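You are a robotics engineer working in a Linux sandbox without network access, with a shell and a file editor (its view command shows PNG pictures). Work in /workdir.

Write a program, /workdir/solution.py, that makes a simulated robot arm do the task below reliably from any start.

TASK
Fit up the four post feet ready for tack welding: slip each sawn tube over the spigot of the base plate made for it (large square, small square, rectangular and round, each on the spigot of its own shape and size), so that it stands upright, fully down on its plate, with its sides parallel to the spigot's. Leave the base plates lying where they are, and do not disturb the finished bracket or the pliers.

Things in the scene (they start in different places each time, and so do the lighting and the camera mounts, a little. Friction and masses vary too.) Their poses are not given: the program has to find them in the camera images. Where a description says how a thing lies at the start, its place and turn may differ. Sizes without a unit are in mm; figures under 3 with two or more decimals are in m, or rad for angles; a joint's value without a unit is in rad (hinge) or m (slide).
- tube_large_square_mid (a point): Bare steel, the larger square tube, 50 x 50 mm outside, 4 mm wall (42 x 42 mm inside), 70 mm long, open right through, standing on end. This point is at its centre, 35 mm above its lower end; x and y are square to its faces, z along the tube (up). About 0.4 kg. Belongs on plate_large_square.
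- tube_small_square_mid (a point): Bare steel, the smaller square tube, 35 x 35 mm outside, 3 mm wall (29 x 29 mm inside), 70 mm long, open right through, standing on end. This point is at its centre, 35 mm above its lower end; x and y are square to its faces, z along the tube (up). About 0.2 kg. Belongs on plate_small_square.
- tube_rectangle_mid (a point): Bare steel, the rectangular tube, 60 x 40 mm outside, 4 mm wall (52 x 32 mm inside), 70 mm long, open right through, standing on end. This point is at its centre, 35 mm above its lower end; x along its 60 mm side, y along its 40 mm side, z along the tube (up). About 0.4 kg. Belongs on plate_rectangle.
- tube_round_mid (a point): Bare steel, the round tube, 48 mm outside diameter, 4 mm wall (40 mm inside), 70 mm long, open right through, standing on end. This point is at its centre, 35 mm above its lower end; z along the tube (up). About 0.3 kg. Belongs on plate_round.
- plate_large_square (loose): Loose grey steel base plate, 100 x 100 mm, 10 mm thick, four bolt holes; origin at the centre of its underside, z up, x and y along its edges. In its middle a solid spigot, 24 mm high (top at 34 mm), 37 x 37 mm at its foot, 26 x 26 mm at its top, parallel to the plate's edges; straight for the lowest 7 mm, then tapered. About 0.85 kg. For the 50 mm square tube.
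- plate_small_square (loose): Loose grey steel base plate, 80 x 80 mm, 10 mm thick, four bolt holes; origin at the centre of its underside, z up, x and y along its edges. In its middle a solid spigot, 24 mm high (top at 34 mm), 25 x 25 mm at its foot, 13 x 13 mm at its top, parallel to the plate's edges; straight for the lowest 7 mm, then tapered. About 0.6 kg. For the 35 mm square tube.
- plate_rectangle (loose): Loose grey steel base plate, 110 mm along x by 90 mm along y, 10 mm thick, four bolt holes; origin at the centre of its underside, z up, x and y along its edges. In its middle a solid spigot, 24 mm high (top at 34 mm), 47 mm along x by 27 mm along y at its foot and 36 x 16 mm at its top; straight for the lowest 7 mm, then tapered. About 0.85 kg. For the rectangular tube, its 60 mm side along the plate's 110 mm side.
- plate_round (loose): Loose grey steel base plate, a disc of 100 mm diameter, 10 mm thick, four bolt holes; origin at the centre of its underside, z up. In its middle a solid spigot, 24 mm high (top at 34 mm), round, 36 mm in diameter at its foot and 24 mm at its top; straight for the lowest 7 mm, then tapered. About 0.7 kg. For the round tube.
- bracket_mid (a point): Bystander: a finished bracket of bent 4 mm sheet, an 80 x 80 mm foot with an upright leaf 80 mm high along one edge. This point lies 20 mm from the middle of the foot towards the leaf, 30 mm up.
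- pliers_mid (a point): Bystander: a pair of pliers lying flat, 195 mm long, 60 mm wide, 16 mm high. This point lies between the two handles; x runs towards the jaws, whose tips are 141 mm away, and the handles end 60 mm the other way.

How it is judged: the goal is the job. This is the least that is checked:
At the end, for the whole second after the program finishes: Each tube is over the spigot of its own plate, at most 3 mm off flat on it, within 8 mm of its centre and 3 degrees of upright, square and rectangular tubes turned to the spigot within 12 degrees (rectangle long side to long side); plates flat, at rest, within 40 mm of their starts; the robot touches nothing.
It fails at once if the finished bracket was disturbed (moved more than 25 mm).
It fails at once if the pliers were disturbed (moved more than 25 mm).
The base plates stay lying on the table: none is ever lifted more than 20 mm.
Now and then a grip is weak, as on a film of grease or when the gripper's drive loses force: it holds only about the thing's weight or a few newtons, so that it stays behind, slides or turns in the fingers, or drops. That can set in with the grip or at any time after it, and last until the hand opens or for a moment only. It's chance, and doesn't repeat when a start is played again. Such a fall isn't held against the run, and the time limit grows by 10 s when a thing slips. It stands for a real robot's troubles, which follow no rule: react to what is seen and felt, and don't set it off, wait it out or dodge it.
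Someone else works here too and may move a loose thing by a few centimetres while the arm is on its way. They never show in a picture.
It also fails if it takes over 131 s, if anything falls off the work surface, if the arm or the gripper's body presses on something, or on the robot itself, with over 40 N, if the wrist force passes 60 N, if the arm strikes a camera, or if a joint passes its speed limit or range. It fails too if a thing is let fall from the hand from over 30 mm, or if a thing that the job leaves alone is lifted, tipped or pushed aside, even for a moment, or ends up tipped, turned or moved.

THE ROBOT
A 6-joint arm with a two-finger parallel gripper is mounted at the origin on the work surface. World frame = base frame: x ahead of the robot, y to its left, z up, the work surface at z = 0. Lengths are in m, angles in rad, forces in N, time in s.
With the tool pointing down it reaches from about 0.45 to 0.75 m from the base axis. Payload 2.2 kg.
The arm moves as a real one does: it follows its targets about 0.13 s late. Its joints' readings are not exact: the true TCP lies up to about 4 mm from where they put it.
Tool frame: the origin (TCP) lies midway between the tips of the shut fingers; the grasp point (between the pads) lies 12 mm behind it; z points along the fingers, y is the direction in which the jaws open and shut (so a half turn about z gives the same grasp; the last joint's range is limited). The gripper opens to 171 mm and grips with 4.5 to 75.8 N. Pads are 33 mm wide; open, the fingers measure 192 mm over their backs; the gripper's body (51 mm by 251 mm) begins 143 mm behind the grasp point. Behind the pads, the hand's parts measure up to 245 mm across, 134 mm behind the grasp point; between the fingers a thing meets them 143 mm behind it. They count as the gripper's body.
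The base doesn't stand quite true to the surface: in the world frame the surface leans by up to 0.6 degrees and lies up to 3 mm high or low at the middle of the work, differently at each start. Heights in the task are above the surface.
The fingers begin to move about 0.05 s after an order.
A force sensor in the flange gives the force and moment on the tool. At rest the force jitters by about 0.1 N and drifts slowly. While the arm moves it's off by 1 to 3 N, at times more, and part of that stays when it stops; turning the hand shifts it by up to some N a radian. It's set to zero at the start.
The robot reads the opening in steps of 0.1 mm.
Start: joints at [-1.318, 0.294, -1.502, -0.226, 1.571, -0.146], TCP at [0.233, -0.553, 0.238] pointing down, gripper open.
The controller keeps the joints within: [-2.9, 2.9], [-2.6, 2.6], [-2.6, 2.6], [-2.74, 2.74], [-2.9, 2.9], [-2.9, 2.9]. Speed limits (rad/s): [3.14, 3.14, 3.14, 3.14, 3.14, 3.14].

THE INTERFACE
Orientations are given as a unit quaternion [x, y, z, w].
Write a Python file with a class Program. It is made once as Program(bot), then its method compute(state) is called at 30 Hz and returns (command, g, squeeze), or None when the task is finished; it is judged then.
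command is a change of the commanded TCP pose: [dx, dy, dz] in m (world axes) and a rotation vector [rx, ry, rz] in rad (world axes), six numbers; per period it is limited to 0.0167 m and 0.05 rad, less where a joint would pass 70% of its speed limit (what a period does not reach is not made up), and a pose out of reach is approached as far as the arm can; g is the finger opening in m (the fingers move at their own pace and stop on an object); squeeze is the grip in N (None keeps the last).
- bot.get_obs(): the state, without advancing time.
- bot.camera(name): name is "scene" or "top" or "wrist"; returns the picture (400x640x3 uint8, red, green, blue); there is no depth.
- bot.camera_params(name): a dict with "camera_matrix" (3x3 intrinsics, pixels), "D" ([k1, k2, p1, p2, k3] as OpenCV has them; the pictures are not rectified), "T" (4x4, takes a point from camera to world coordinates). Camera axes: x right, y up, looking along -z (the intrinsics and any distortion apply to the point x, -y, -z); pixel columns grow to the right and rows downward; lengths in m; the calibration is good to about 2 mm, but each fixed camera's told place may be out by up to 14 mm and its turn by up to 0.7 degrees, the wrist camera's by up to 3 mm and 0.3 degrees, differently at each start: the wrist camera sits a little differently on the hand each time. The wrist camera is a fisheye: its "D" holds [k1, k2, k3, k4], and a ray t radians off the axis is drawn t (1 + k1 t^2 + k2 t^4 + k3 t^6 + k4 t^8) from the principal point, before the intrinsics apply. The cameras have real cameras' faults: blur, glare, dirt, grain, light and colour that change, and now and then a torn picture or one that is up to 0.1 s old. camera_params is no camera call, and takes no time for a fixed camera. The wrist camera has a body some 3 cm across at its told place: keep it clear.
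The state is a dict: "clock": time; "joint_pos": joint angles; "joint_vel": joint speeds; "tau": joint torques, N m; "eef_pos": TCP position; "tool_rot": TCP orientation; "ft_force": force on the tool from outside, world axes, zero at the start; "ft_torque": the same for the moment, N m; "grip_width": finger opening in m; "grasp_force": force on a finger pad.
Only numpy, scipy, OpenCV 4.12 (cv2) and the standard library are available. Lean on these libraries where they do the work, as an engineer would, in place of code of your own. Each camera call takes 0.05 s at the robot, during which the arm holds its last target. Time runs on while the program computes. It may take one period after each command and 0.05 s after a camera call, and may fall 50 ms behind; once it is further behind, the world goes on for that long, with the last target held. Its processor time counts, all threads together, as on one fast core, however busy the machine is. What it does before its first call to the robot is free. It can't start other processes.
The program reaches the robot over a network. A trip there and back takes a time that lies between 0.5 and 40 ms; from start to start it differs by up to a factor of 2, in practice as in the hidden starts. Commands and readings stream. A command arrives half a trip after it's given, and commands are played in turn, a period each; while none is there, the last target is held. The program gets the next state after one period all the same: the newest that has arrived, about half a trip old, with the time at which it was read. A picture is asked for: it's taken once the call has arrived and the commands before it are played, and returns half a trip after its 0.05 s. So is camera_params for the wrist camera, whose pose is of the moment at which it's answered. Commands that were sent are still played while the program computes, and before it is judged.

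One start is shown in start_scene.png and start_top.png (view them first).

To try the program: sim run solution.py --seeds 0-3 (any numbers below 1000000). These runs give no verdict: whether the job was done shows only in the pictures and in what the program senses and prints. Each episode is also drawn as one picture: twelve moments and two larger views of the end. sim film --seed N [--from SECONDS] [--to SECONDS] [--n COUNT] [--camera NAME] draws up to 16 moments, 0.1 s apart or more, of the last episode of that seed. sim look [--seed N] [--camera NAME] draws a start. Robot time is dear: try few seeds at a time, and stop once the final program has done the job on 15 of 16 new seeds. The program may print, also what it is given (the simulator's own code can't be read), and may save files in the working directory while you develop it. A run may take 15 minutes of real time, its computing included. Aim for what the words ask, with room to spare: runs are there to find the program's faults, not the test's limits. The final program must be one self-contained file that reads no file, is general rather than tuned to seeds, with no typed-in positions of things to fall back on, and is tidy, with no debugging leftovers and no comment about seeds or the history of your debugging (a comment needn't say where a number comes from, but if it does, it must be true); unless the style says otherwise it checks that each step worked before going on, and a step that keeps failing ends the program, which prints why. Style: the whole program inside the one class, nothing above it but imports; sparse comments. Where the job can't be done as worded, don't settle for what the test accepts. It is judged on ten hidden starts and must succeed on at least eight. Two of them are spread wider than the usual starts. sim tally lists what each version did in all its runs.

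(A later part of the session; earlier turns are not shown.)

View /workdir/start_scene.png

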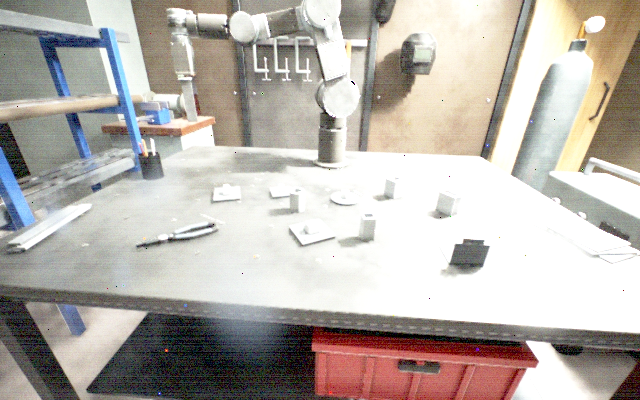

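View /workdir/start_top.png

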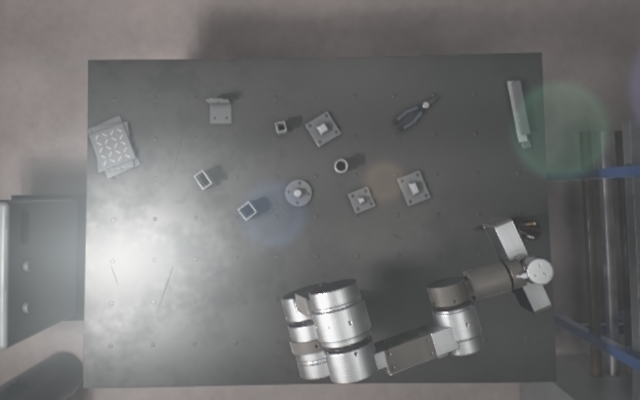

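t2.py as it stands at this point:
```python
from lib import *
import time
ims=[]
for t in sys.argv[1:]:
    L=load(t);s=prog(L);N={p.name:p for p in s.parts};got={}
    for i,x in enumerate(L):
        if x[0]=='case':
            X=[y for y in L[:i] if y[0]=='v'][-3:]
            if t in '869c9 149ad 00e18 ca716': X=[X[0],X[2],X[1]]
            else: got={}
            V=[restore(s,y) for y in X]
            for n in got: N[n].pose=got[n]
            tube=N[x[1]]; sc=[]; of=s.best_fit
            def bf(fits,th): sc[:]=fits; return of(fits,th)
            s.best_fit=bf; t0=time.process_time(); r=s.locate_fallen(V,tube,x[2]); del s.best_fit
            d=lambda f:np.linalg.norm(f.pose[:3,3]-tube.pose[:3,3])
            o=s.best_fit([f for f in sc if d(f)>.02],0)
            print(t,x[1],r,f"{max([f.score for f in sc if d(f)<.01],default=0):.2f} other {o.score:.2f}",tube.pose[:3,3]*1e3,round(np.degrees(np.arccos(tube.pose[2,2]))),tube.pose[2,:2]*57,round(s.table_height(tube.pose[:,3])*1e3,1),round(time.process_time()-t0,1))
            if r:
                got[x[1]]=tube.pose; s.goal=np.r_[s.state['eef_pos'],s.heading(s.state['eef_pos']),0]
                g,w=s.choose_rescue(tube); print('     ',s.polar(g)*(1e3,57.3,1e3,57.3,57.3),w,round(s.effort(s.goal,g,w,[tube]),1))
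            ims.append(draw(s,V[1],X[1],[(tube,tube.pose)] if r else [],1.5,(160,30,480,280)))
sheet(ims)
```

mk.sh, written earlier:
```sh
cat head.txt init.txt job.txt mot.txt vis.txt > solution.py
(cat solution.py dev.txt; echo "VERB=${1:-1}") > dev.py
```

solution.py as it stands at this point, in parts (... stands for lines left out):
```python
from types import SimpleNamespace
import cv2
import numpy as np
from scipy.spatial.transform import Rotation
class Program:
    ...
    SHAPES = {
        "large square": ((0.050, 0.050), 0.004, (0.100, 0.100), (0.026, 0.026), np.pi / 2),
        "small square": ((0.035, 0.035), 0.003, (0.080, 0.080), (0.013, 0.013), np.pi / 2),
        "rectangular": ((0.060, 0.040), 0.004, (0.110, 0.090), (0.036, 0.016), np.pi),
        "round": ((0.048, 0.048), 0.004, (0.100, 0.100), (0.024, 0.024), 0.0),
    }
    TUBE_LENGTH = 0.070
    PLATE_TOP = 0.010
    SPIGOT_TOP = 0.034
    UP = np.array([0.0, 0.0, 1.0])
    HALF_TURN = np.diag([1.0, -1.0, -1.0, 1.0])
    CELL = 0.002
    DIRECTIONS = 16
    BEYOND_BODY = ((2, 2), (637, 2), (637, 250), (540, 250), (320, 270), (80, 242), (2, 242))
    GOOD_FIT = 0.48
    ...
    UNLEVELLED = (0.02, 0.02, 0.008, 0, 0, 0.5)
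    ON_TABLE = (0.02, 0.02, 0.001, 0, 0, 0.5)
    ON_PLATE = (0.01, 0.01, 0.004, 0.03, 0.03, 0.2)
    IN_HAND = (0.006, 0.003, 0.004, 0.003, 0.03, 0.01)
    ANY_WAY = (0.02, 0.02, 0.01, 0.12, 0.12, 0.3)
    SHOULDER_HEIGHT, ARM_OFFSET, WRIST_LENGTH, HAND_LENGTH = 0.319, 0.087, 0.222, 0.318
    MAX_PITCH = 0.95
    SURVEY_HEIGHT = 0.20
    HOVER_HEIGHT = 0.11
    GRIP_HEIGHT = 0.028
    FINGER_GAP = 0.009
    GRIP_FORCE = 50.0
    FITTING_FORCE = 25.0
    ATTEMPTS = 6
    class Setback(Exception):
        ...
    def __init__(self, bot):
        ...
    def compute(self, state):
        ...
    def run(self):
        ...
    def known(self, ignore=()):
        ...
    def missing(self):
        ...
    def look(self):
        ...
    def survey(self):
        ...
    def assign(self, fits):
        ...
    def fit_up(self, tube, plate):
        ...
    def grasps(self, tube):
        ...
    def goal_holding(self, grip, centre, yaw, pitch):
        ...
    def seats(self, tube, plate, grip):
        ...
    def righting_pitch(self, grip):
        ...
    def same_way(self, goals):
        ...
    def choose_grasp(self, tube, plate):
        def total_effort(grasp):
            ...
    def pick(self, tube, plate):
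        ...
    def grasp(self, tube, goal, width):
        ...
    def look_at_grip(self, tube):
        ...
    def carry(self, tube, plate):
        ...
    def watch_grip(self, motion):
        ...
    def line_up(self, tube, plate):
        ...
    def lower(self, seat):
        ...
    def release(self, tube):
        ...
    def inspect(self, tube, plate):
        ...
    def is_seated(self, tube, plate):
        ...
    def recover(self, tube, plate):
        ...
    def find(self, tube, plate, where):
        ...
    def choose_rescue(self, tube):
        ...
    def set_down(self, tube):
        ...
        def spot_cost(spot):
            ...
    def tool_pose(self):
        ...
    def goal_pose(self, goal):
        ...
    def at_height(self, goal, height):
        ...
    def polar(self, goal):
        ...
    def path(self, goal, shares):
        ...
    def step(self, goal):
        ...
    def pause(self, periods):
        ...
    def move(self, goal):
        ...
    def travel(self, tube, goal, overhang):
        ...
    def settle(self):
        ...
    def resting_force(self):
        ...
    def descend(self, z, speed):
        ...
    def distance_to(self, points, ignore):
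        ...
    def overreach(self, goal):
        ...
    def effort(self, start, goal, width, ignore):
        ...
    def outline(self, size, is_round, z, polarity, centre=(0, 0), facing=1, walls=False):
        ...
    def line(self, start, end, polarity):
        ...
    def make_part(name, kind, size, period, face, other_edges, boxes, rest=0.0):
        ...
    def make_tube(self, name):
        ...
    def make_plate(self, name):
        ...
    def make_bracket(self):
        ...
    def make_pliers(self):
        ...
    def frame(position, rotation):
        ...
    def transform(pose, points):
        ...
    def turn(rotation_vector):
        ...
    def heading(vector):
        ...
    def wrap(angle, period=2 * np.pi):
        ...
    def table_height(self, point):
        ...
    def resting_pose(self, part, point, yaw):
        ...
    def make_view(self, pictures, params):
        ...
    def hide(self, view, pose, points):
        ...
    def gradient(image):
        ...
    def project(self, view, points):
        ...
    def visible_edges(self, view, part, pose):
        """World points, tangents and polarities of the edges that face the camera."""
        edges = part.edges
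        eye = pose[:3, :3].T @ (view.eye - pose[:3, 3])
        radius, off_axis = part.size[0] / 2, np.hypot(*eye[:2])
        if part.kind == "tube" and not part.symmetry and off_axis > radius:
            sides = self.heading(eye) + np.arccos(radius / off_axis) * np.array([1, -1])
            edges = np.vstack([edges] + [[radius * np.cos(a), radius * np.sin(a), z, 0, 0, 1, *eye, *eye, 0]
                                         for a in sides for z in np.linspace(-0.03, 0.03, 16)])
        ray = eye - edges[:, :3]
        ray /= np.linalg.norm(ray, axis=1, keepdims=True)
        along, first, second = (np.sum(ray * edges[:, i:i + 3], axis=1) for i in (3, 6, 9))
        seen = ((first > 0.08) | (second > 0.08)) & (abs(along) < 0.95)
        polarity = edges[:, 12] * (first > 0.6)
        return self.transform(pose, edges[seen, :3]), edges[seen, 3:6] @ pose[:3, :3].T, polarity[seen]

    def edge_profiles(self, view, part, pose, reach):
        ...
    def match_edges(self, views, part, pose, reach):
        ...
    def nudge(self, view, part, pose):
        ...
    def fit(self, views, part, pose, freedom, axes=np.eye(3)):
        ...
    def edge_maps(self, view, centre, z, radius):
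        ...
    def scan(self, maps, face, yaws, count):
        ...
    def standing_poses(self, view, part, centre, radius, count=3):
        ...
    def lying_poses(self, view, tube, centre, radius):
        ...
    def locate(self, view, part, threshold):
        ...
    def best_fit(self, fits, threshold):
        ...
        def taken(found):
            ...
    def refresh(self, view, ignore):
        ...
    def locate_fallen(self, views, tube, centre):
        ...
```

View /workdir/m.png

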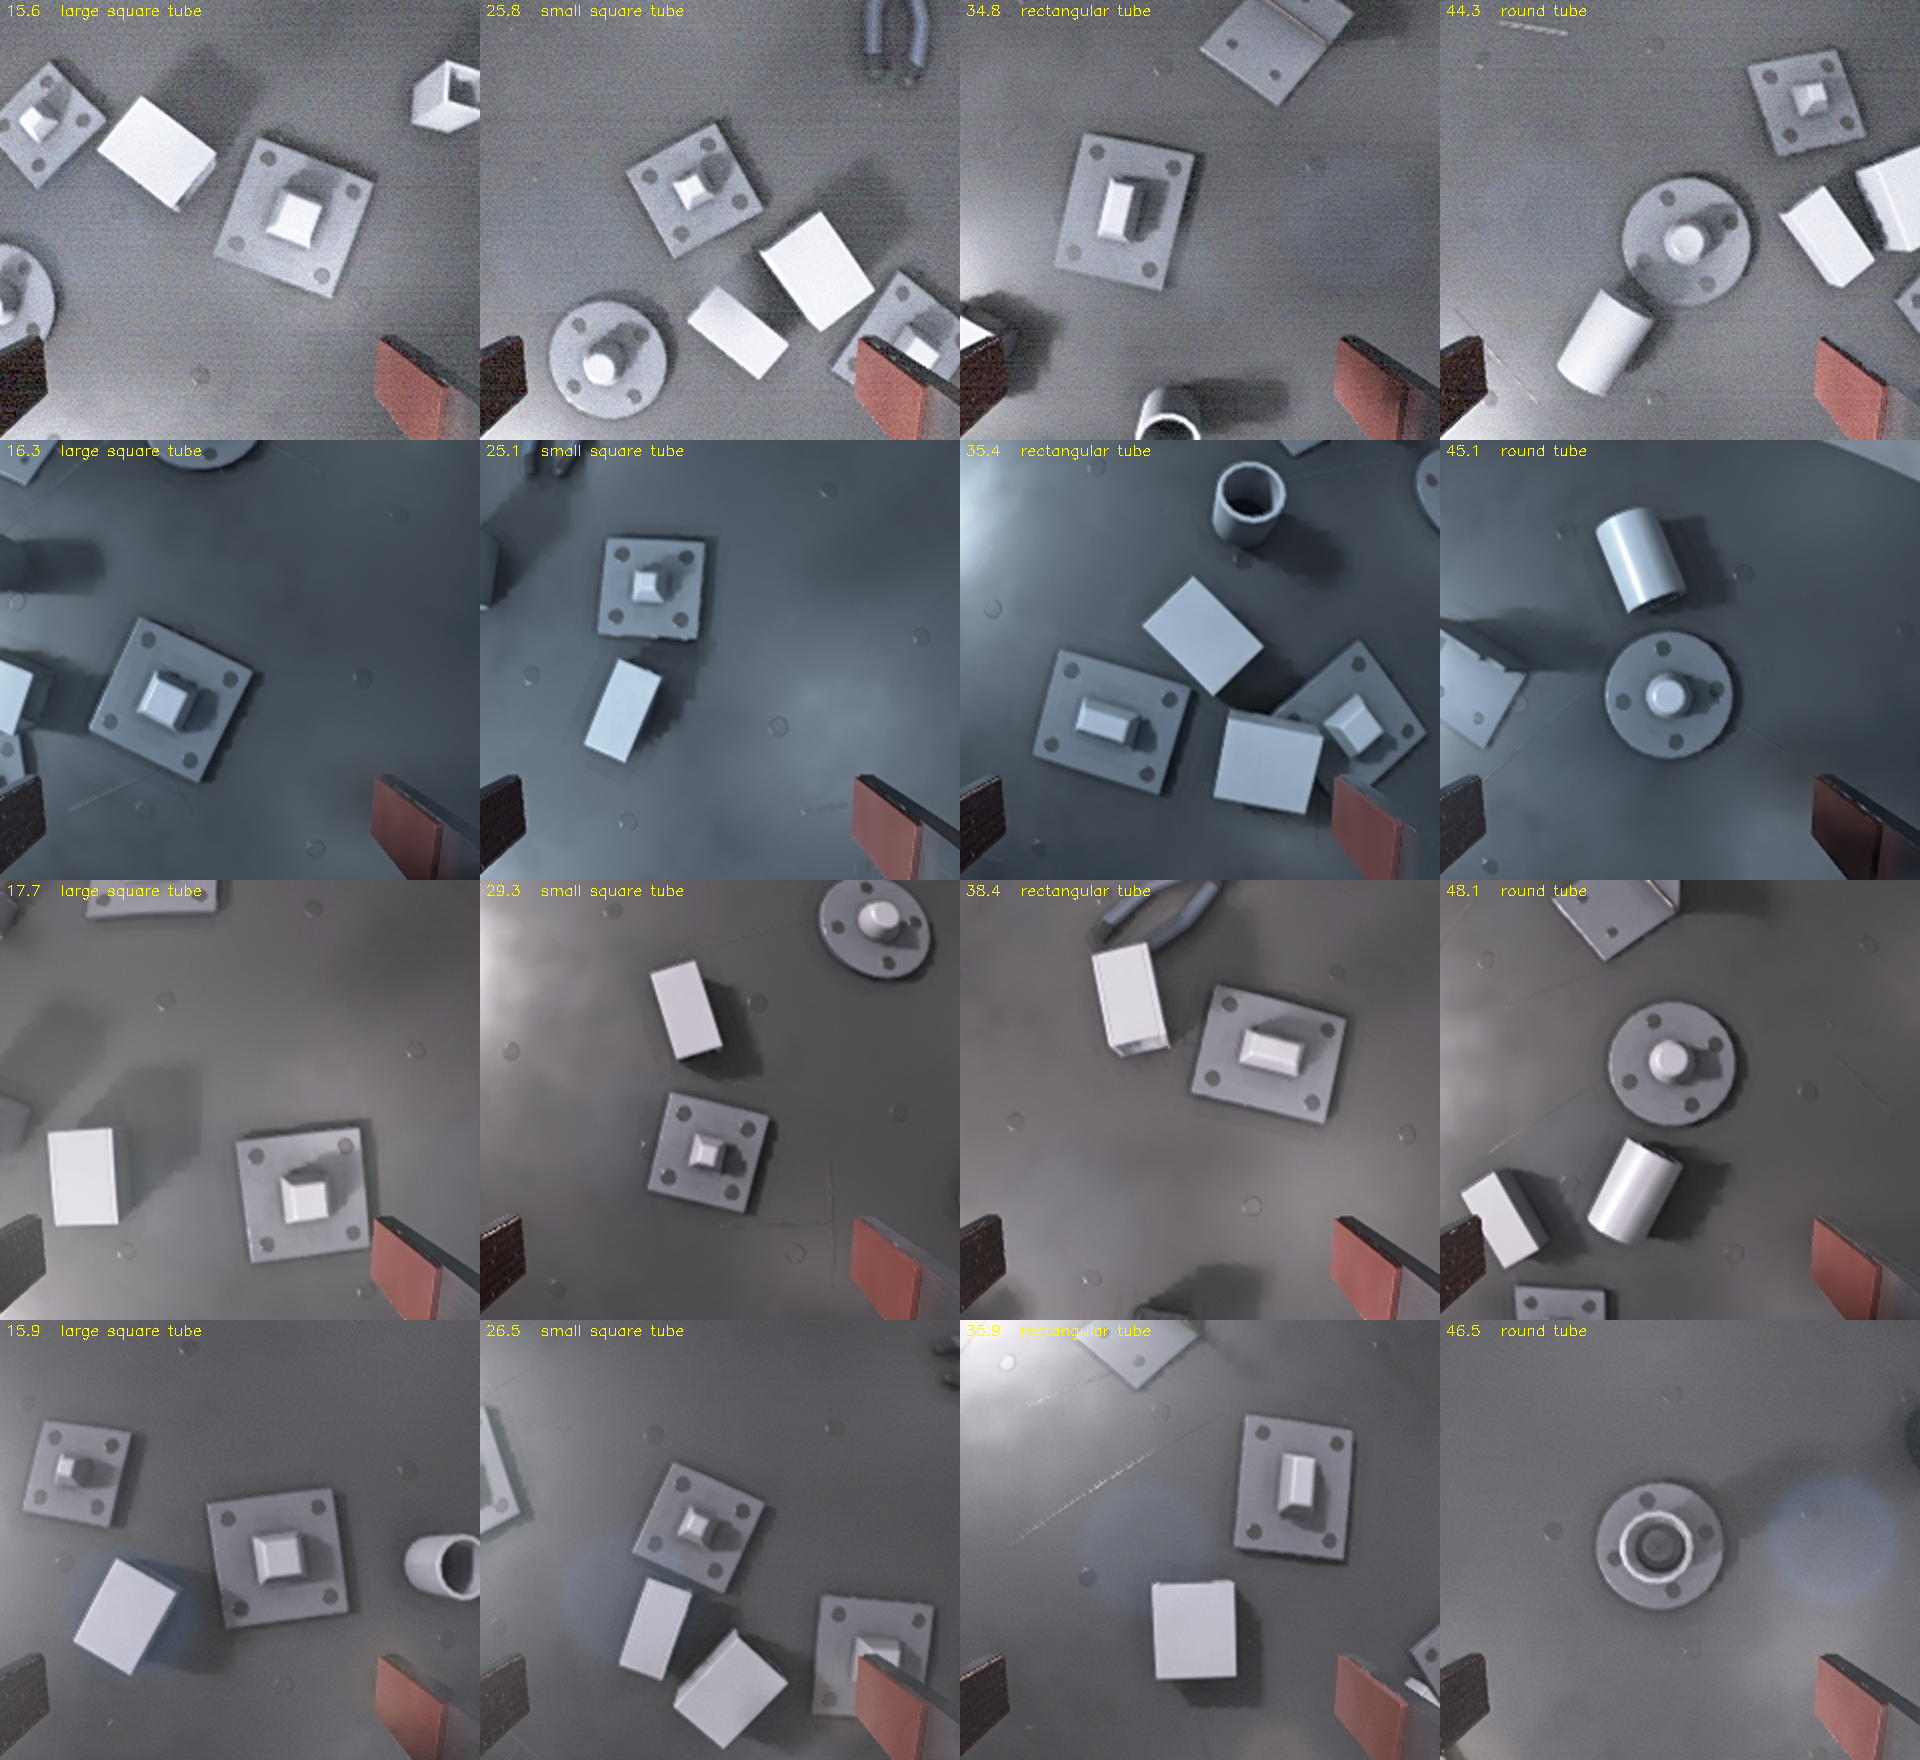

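```bash
cd /workdir; sed -i 's/part.symmetry/part.period/' vis.txt; sh mk.sh 0; OMP_NUM_THREADS=1 python3 t2.py 869c9 149ad 00e18 ca716
```

View /workdir/m.png

```text
869c9 large square tube True 0.77 other 0.44 [ 519.5 -198.2   30.6] 90 [  0.9 -57. ] 1.2 0.7
      [564.9 -20.   25.3  45.2 -40.1] 0.05 1.0
869c9 small square tube True 0.83 other 0.44 [ 485.9 -132.6   24.5] 88 [  1.7 -56.9] 1.3 0.6
      [496.4 -16.4  20.   55.5  40.1] 0.035 3.3
869c9 rectangular tube True 0.56 other 0.53 [551.6 404.1  22.6] 76 [ 6. 55.] 1.8 1.8
      [683.7  36.2  16.8 -14.8   0. ] 0.06 2.7
869c9 round tube True 0.75 other 0.47 [404.4  40.9  28.9] 90 [ -0. -57.] 1.7 1.0
      [396.6   6.9  23.5 -38.7  40.1] 0.048 0.9
149ad large square tube True 0.67 other 0.35 [421.8 290.4  30. ] 89 [ 1.4 57. ] 0.8 1.2
      [503.6  33.5  31.6  48.2  40.1] 0.05 1.8
149ad small square tube True 0.80 other 0.32 [ 429.  -200.1   17.5] 88 [  2.  -56.9] -0.5 0.6
      [462.6 -24.2  18.2 -31.9  40.1] 0.035 0.7
149ad rectangular tube True 0.90 other 0.46 [377.8 196.1  29.9] 86 [ 6.3 56.5] 0.7 1.1
      [426.   29.1  24.5  87.9 -40.1] 0.06 2.5
149ad round tube True 0.79 other 0.40 [778.7 233.5  28. ] 89 [ -0.2 -57. ] -0.7 0.7
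      [812.9  16.7  12.   20.6   0. ] 0.048 16.2
00e18 large square tube True 0.89 other 0.48 [ 418.3 -169.7   26.8] 90 [  1.6 -57. ] -0.8 0.6
      [439.1 -21.8  21.4 -11.1  40.1] 0.05 0.3
00e18 small square tube True 0.85 other 0.52 [451.5 339.9  17.6] 89 [ 0.3 57. ] -2.3 0.5
      [565.2  37.    5.7  16.    0. ] 0.035 0.4
00e18 rectangular tube True 0.83 other 0.44 [ 685.7 -277.5   29.7] 89 [57.   0.7] -1.5 1.0
      [739.7 -22.   20.7   9.2   0. ] 0.04 0.2
00e18 round tube True 0.84 other 0.46 [516.3 249.8  23.8] 90 [-0. 57.] -2.3 0.7
      [573.6  25.8   7.8 -29.5   0. ] 0.048 0.7
ca716 large square tube True 0.83 other 0.51 [443.9 -47.4  26.8] 90 [  0.7 -57. ] -2.0 0.6
      [436.8  -5.   21.4 -40.4  40.1] 0.05 0.9
ca716 small square tube True 0.82 other 0.44 [493.3   6.6  18.9] 89 [  1.1 -57. ] -2.3 0.6
      [481.8   1.4  16.4 -24.2  40.1] 0.035 4.1
ca716 rectangular tube True 0.92 other 0.55 [497.3 205.4  20.2] 86 [  0.5 -56.9] -2.8 1.1
      [525.4  22.4  15.8   3.4  40.1] 0.06 4.9
ca716 round tube True 0.84 other 0.42 [ 424.3 -493.1   45.8] 1 [-0.5 -0.9] -0.8 0.7
      [650.6 -49.3  38.8  -4.1  -0.4] 0.048 0.1
```

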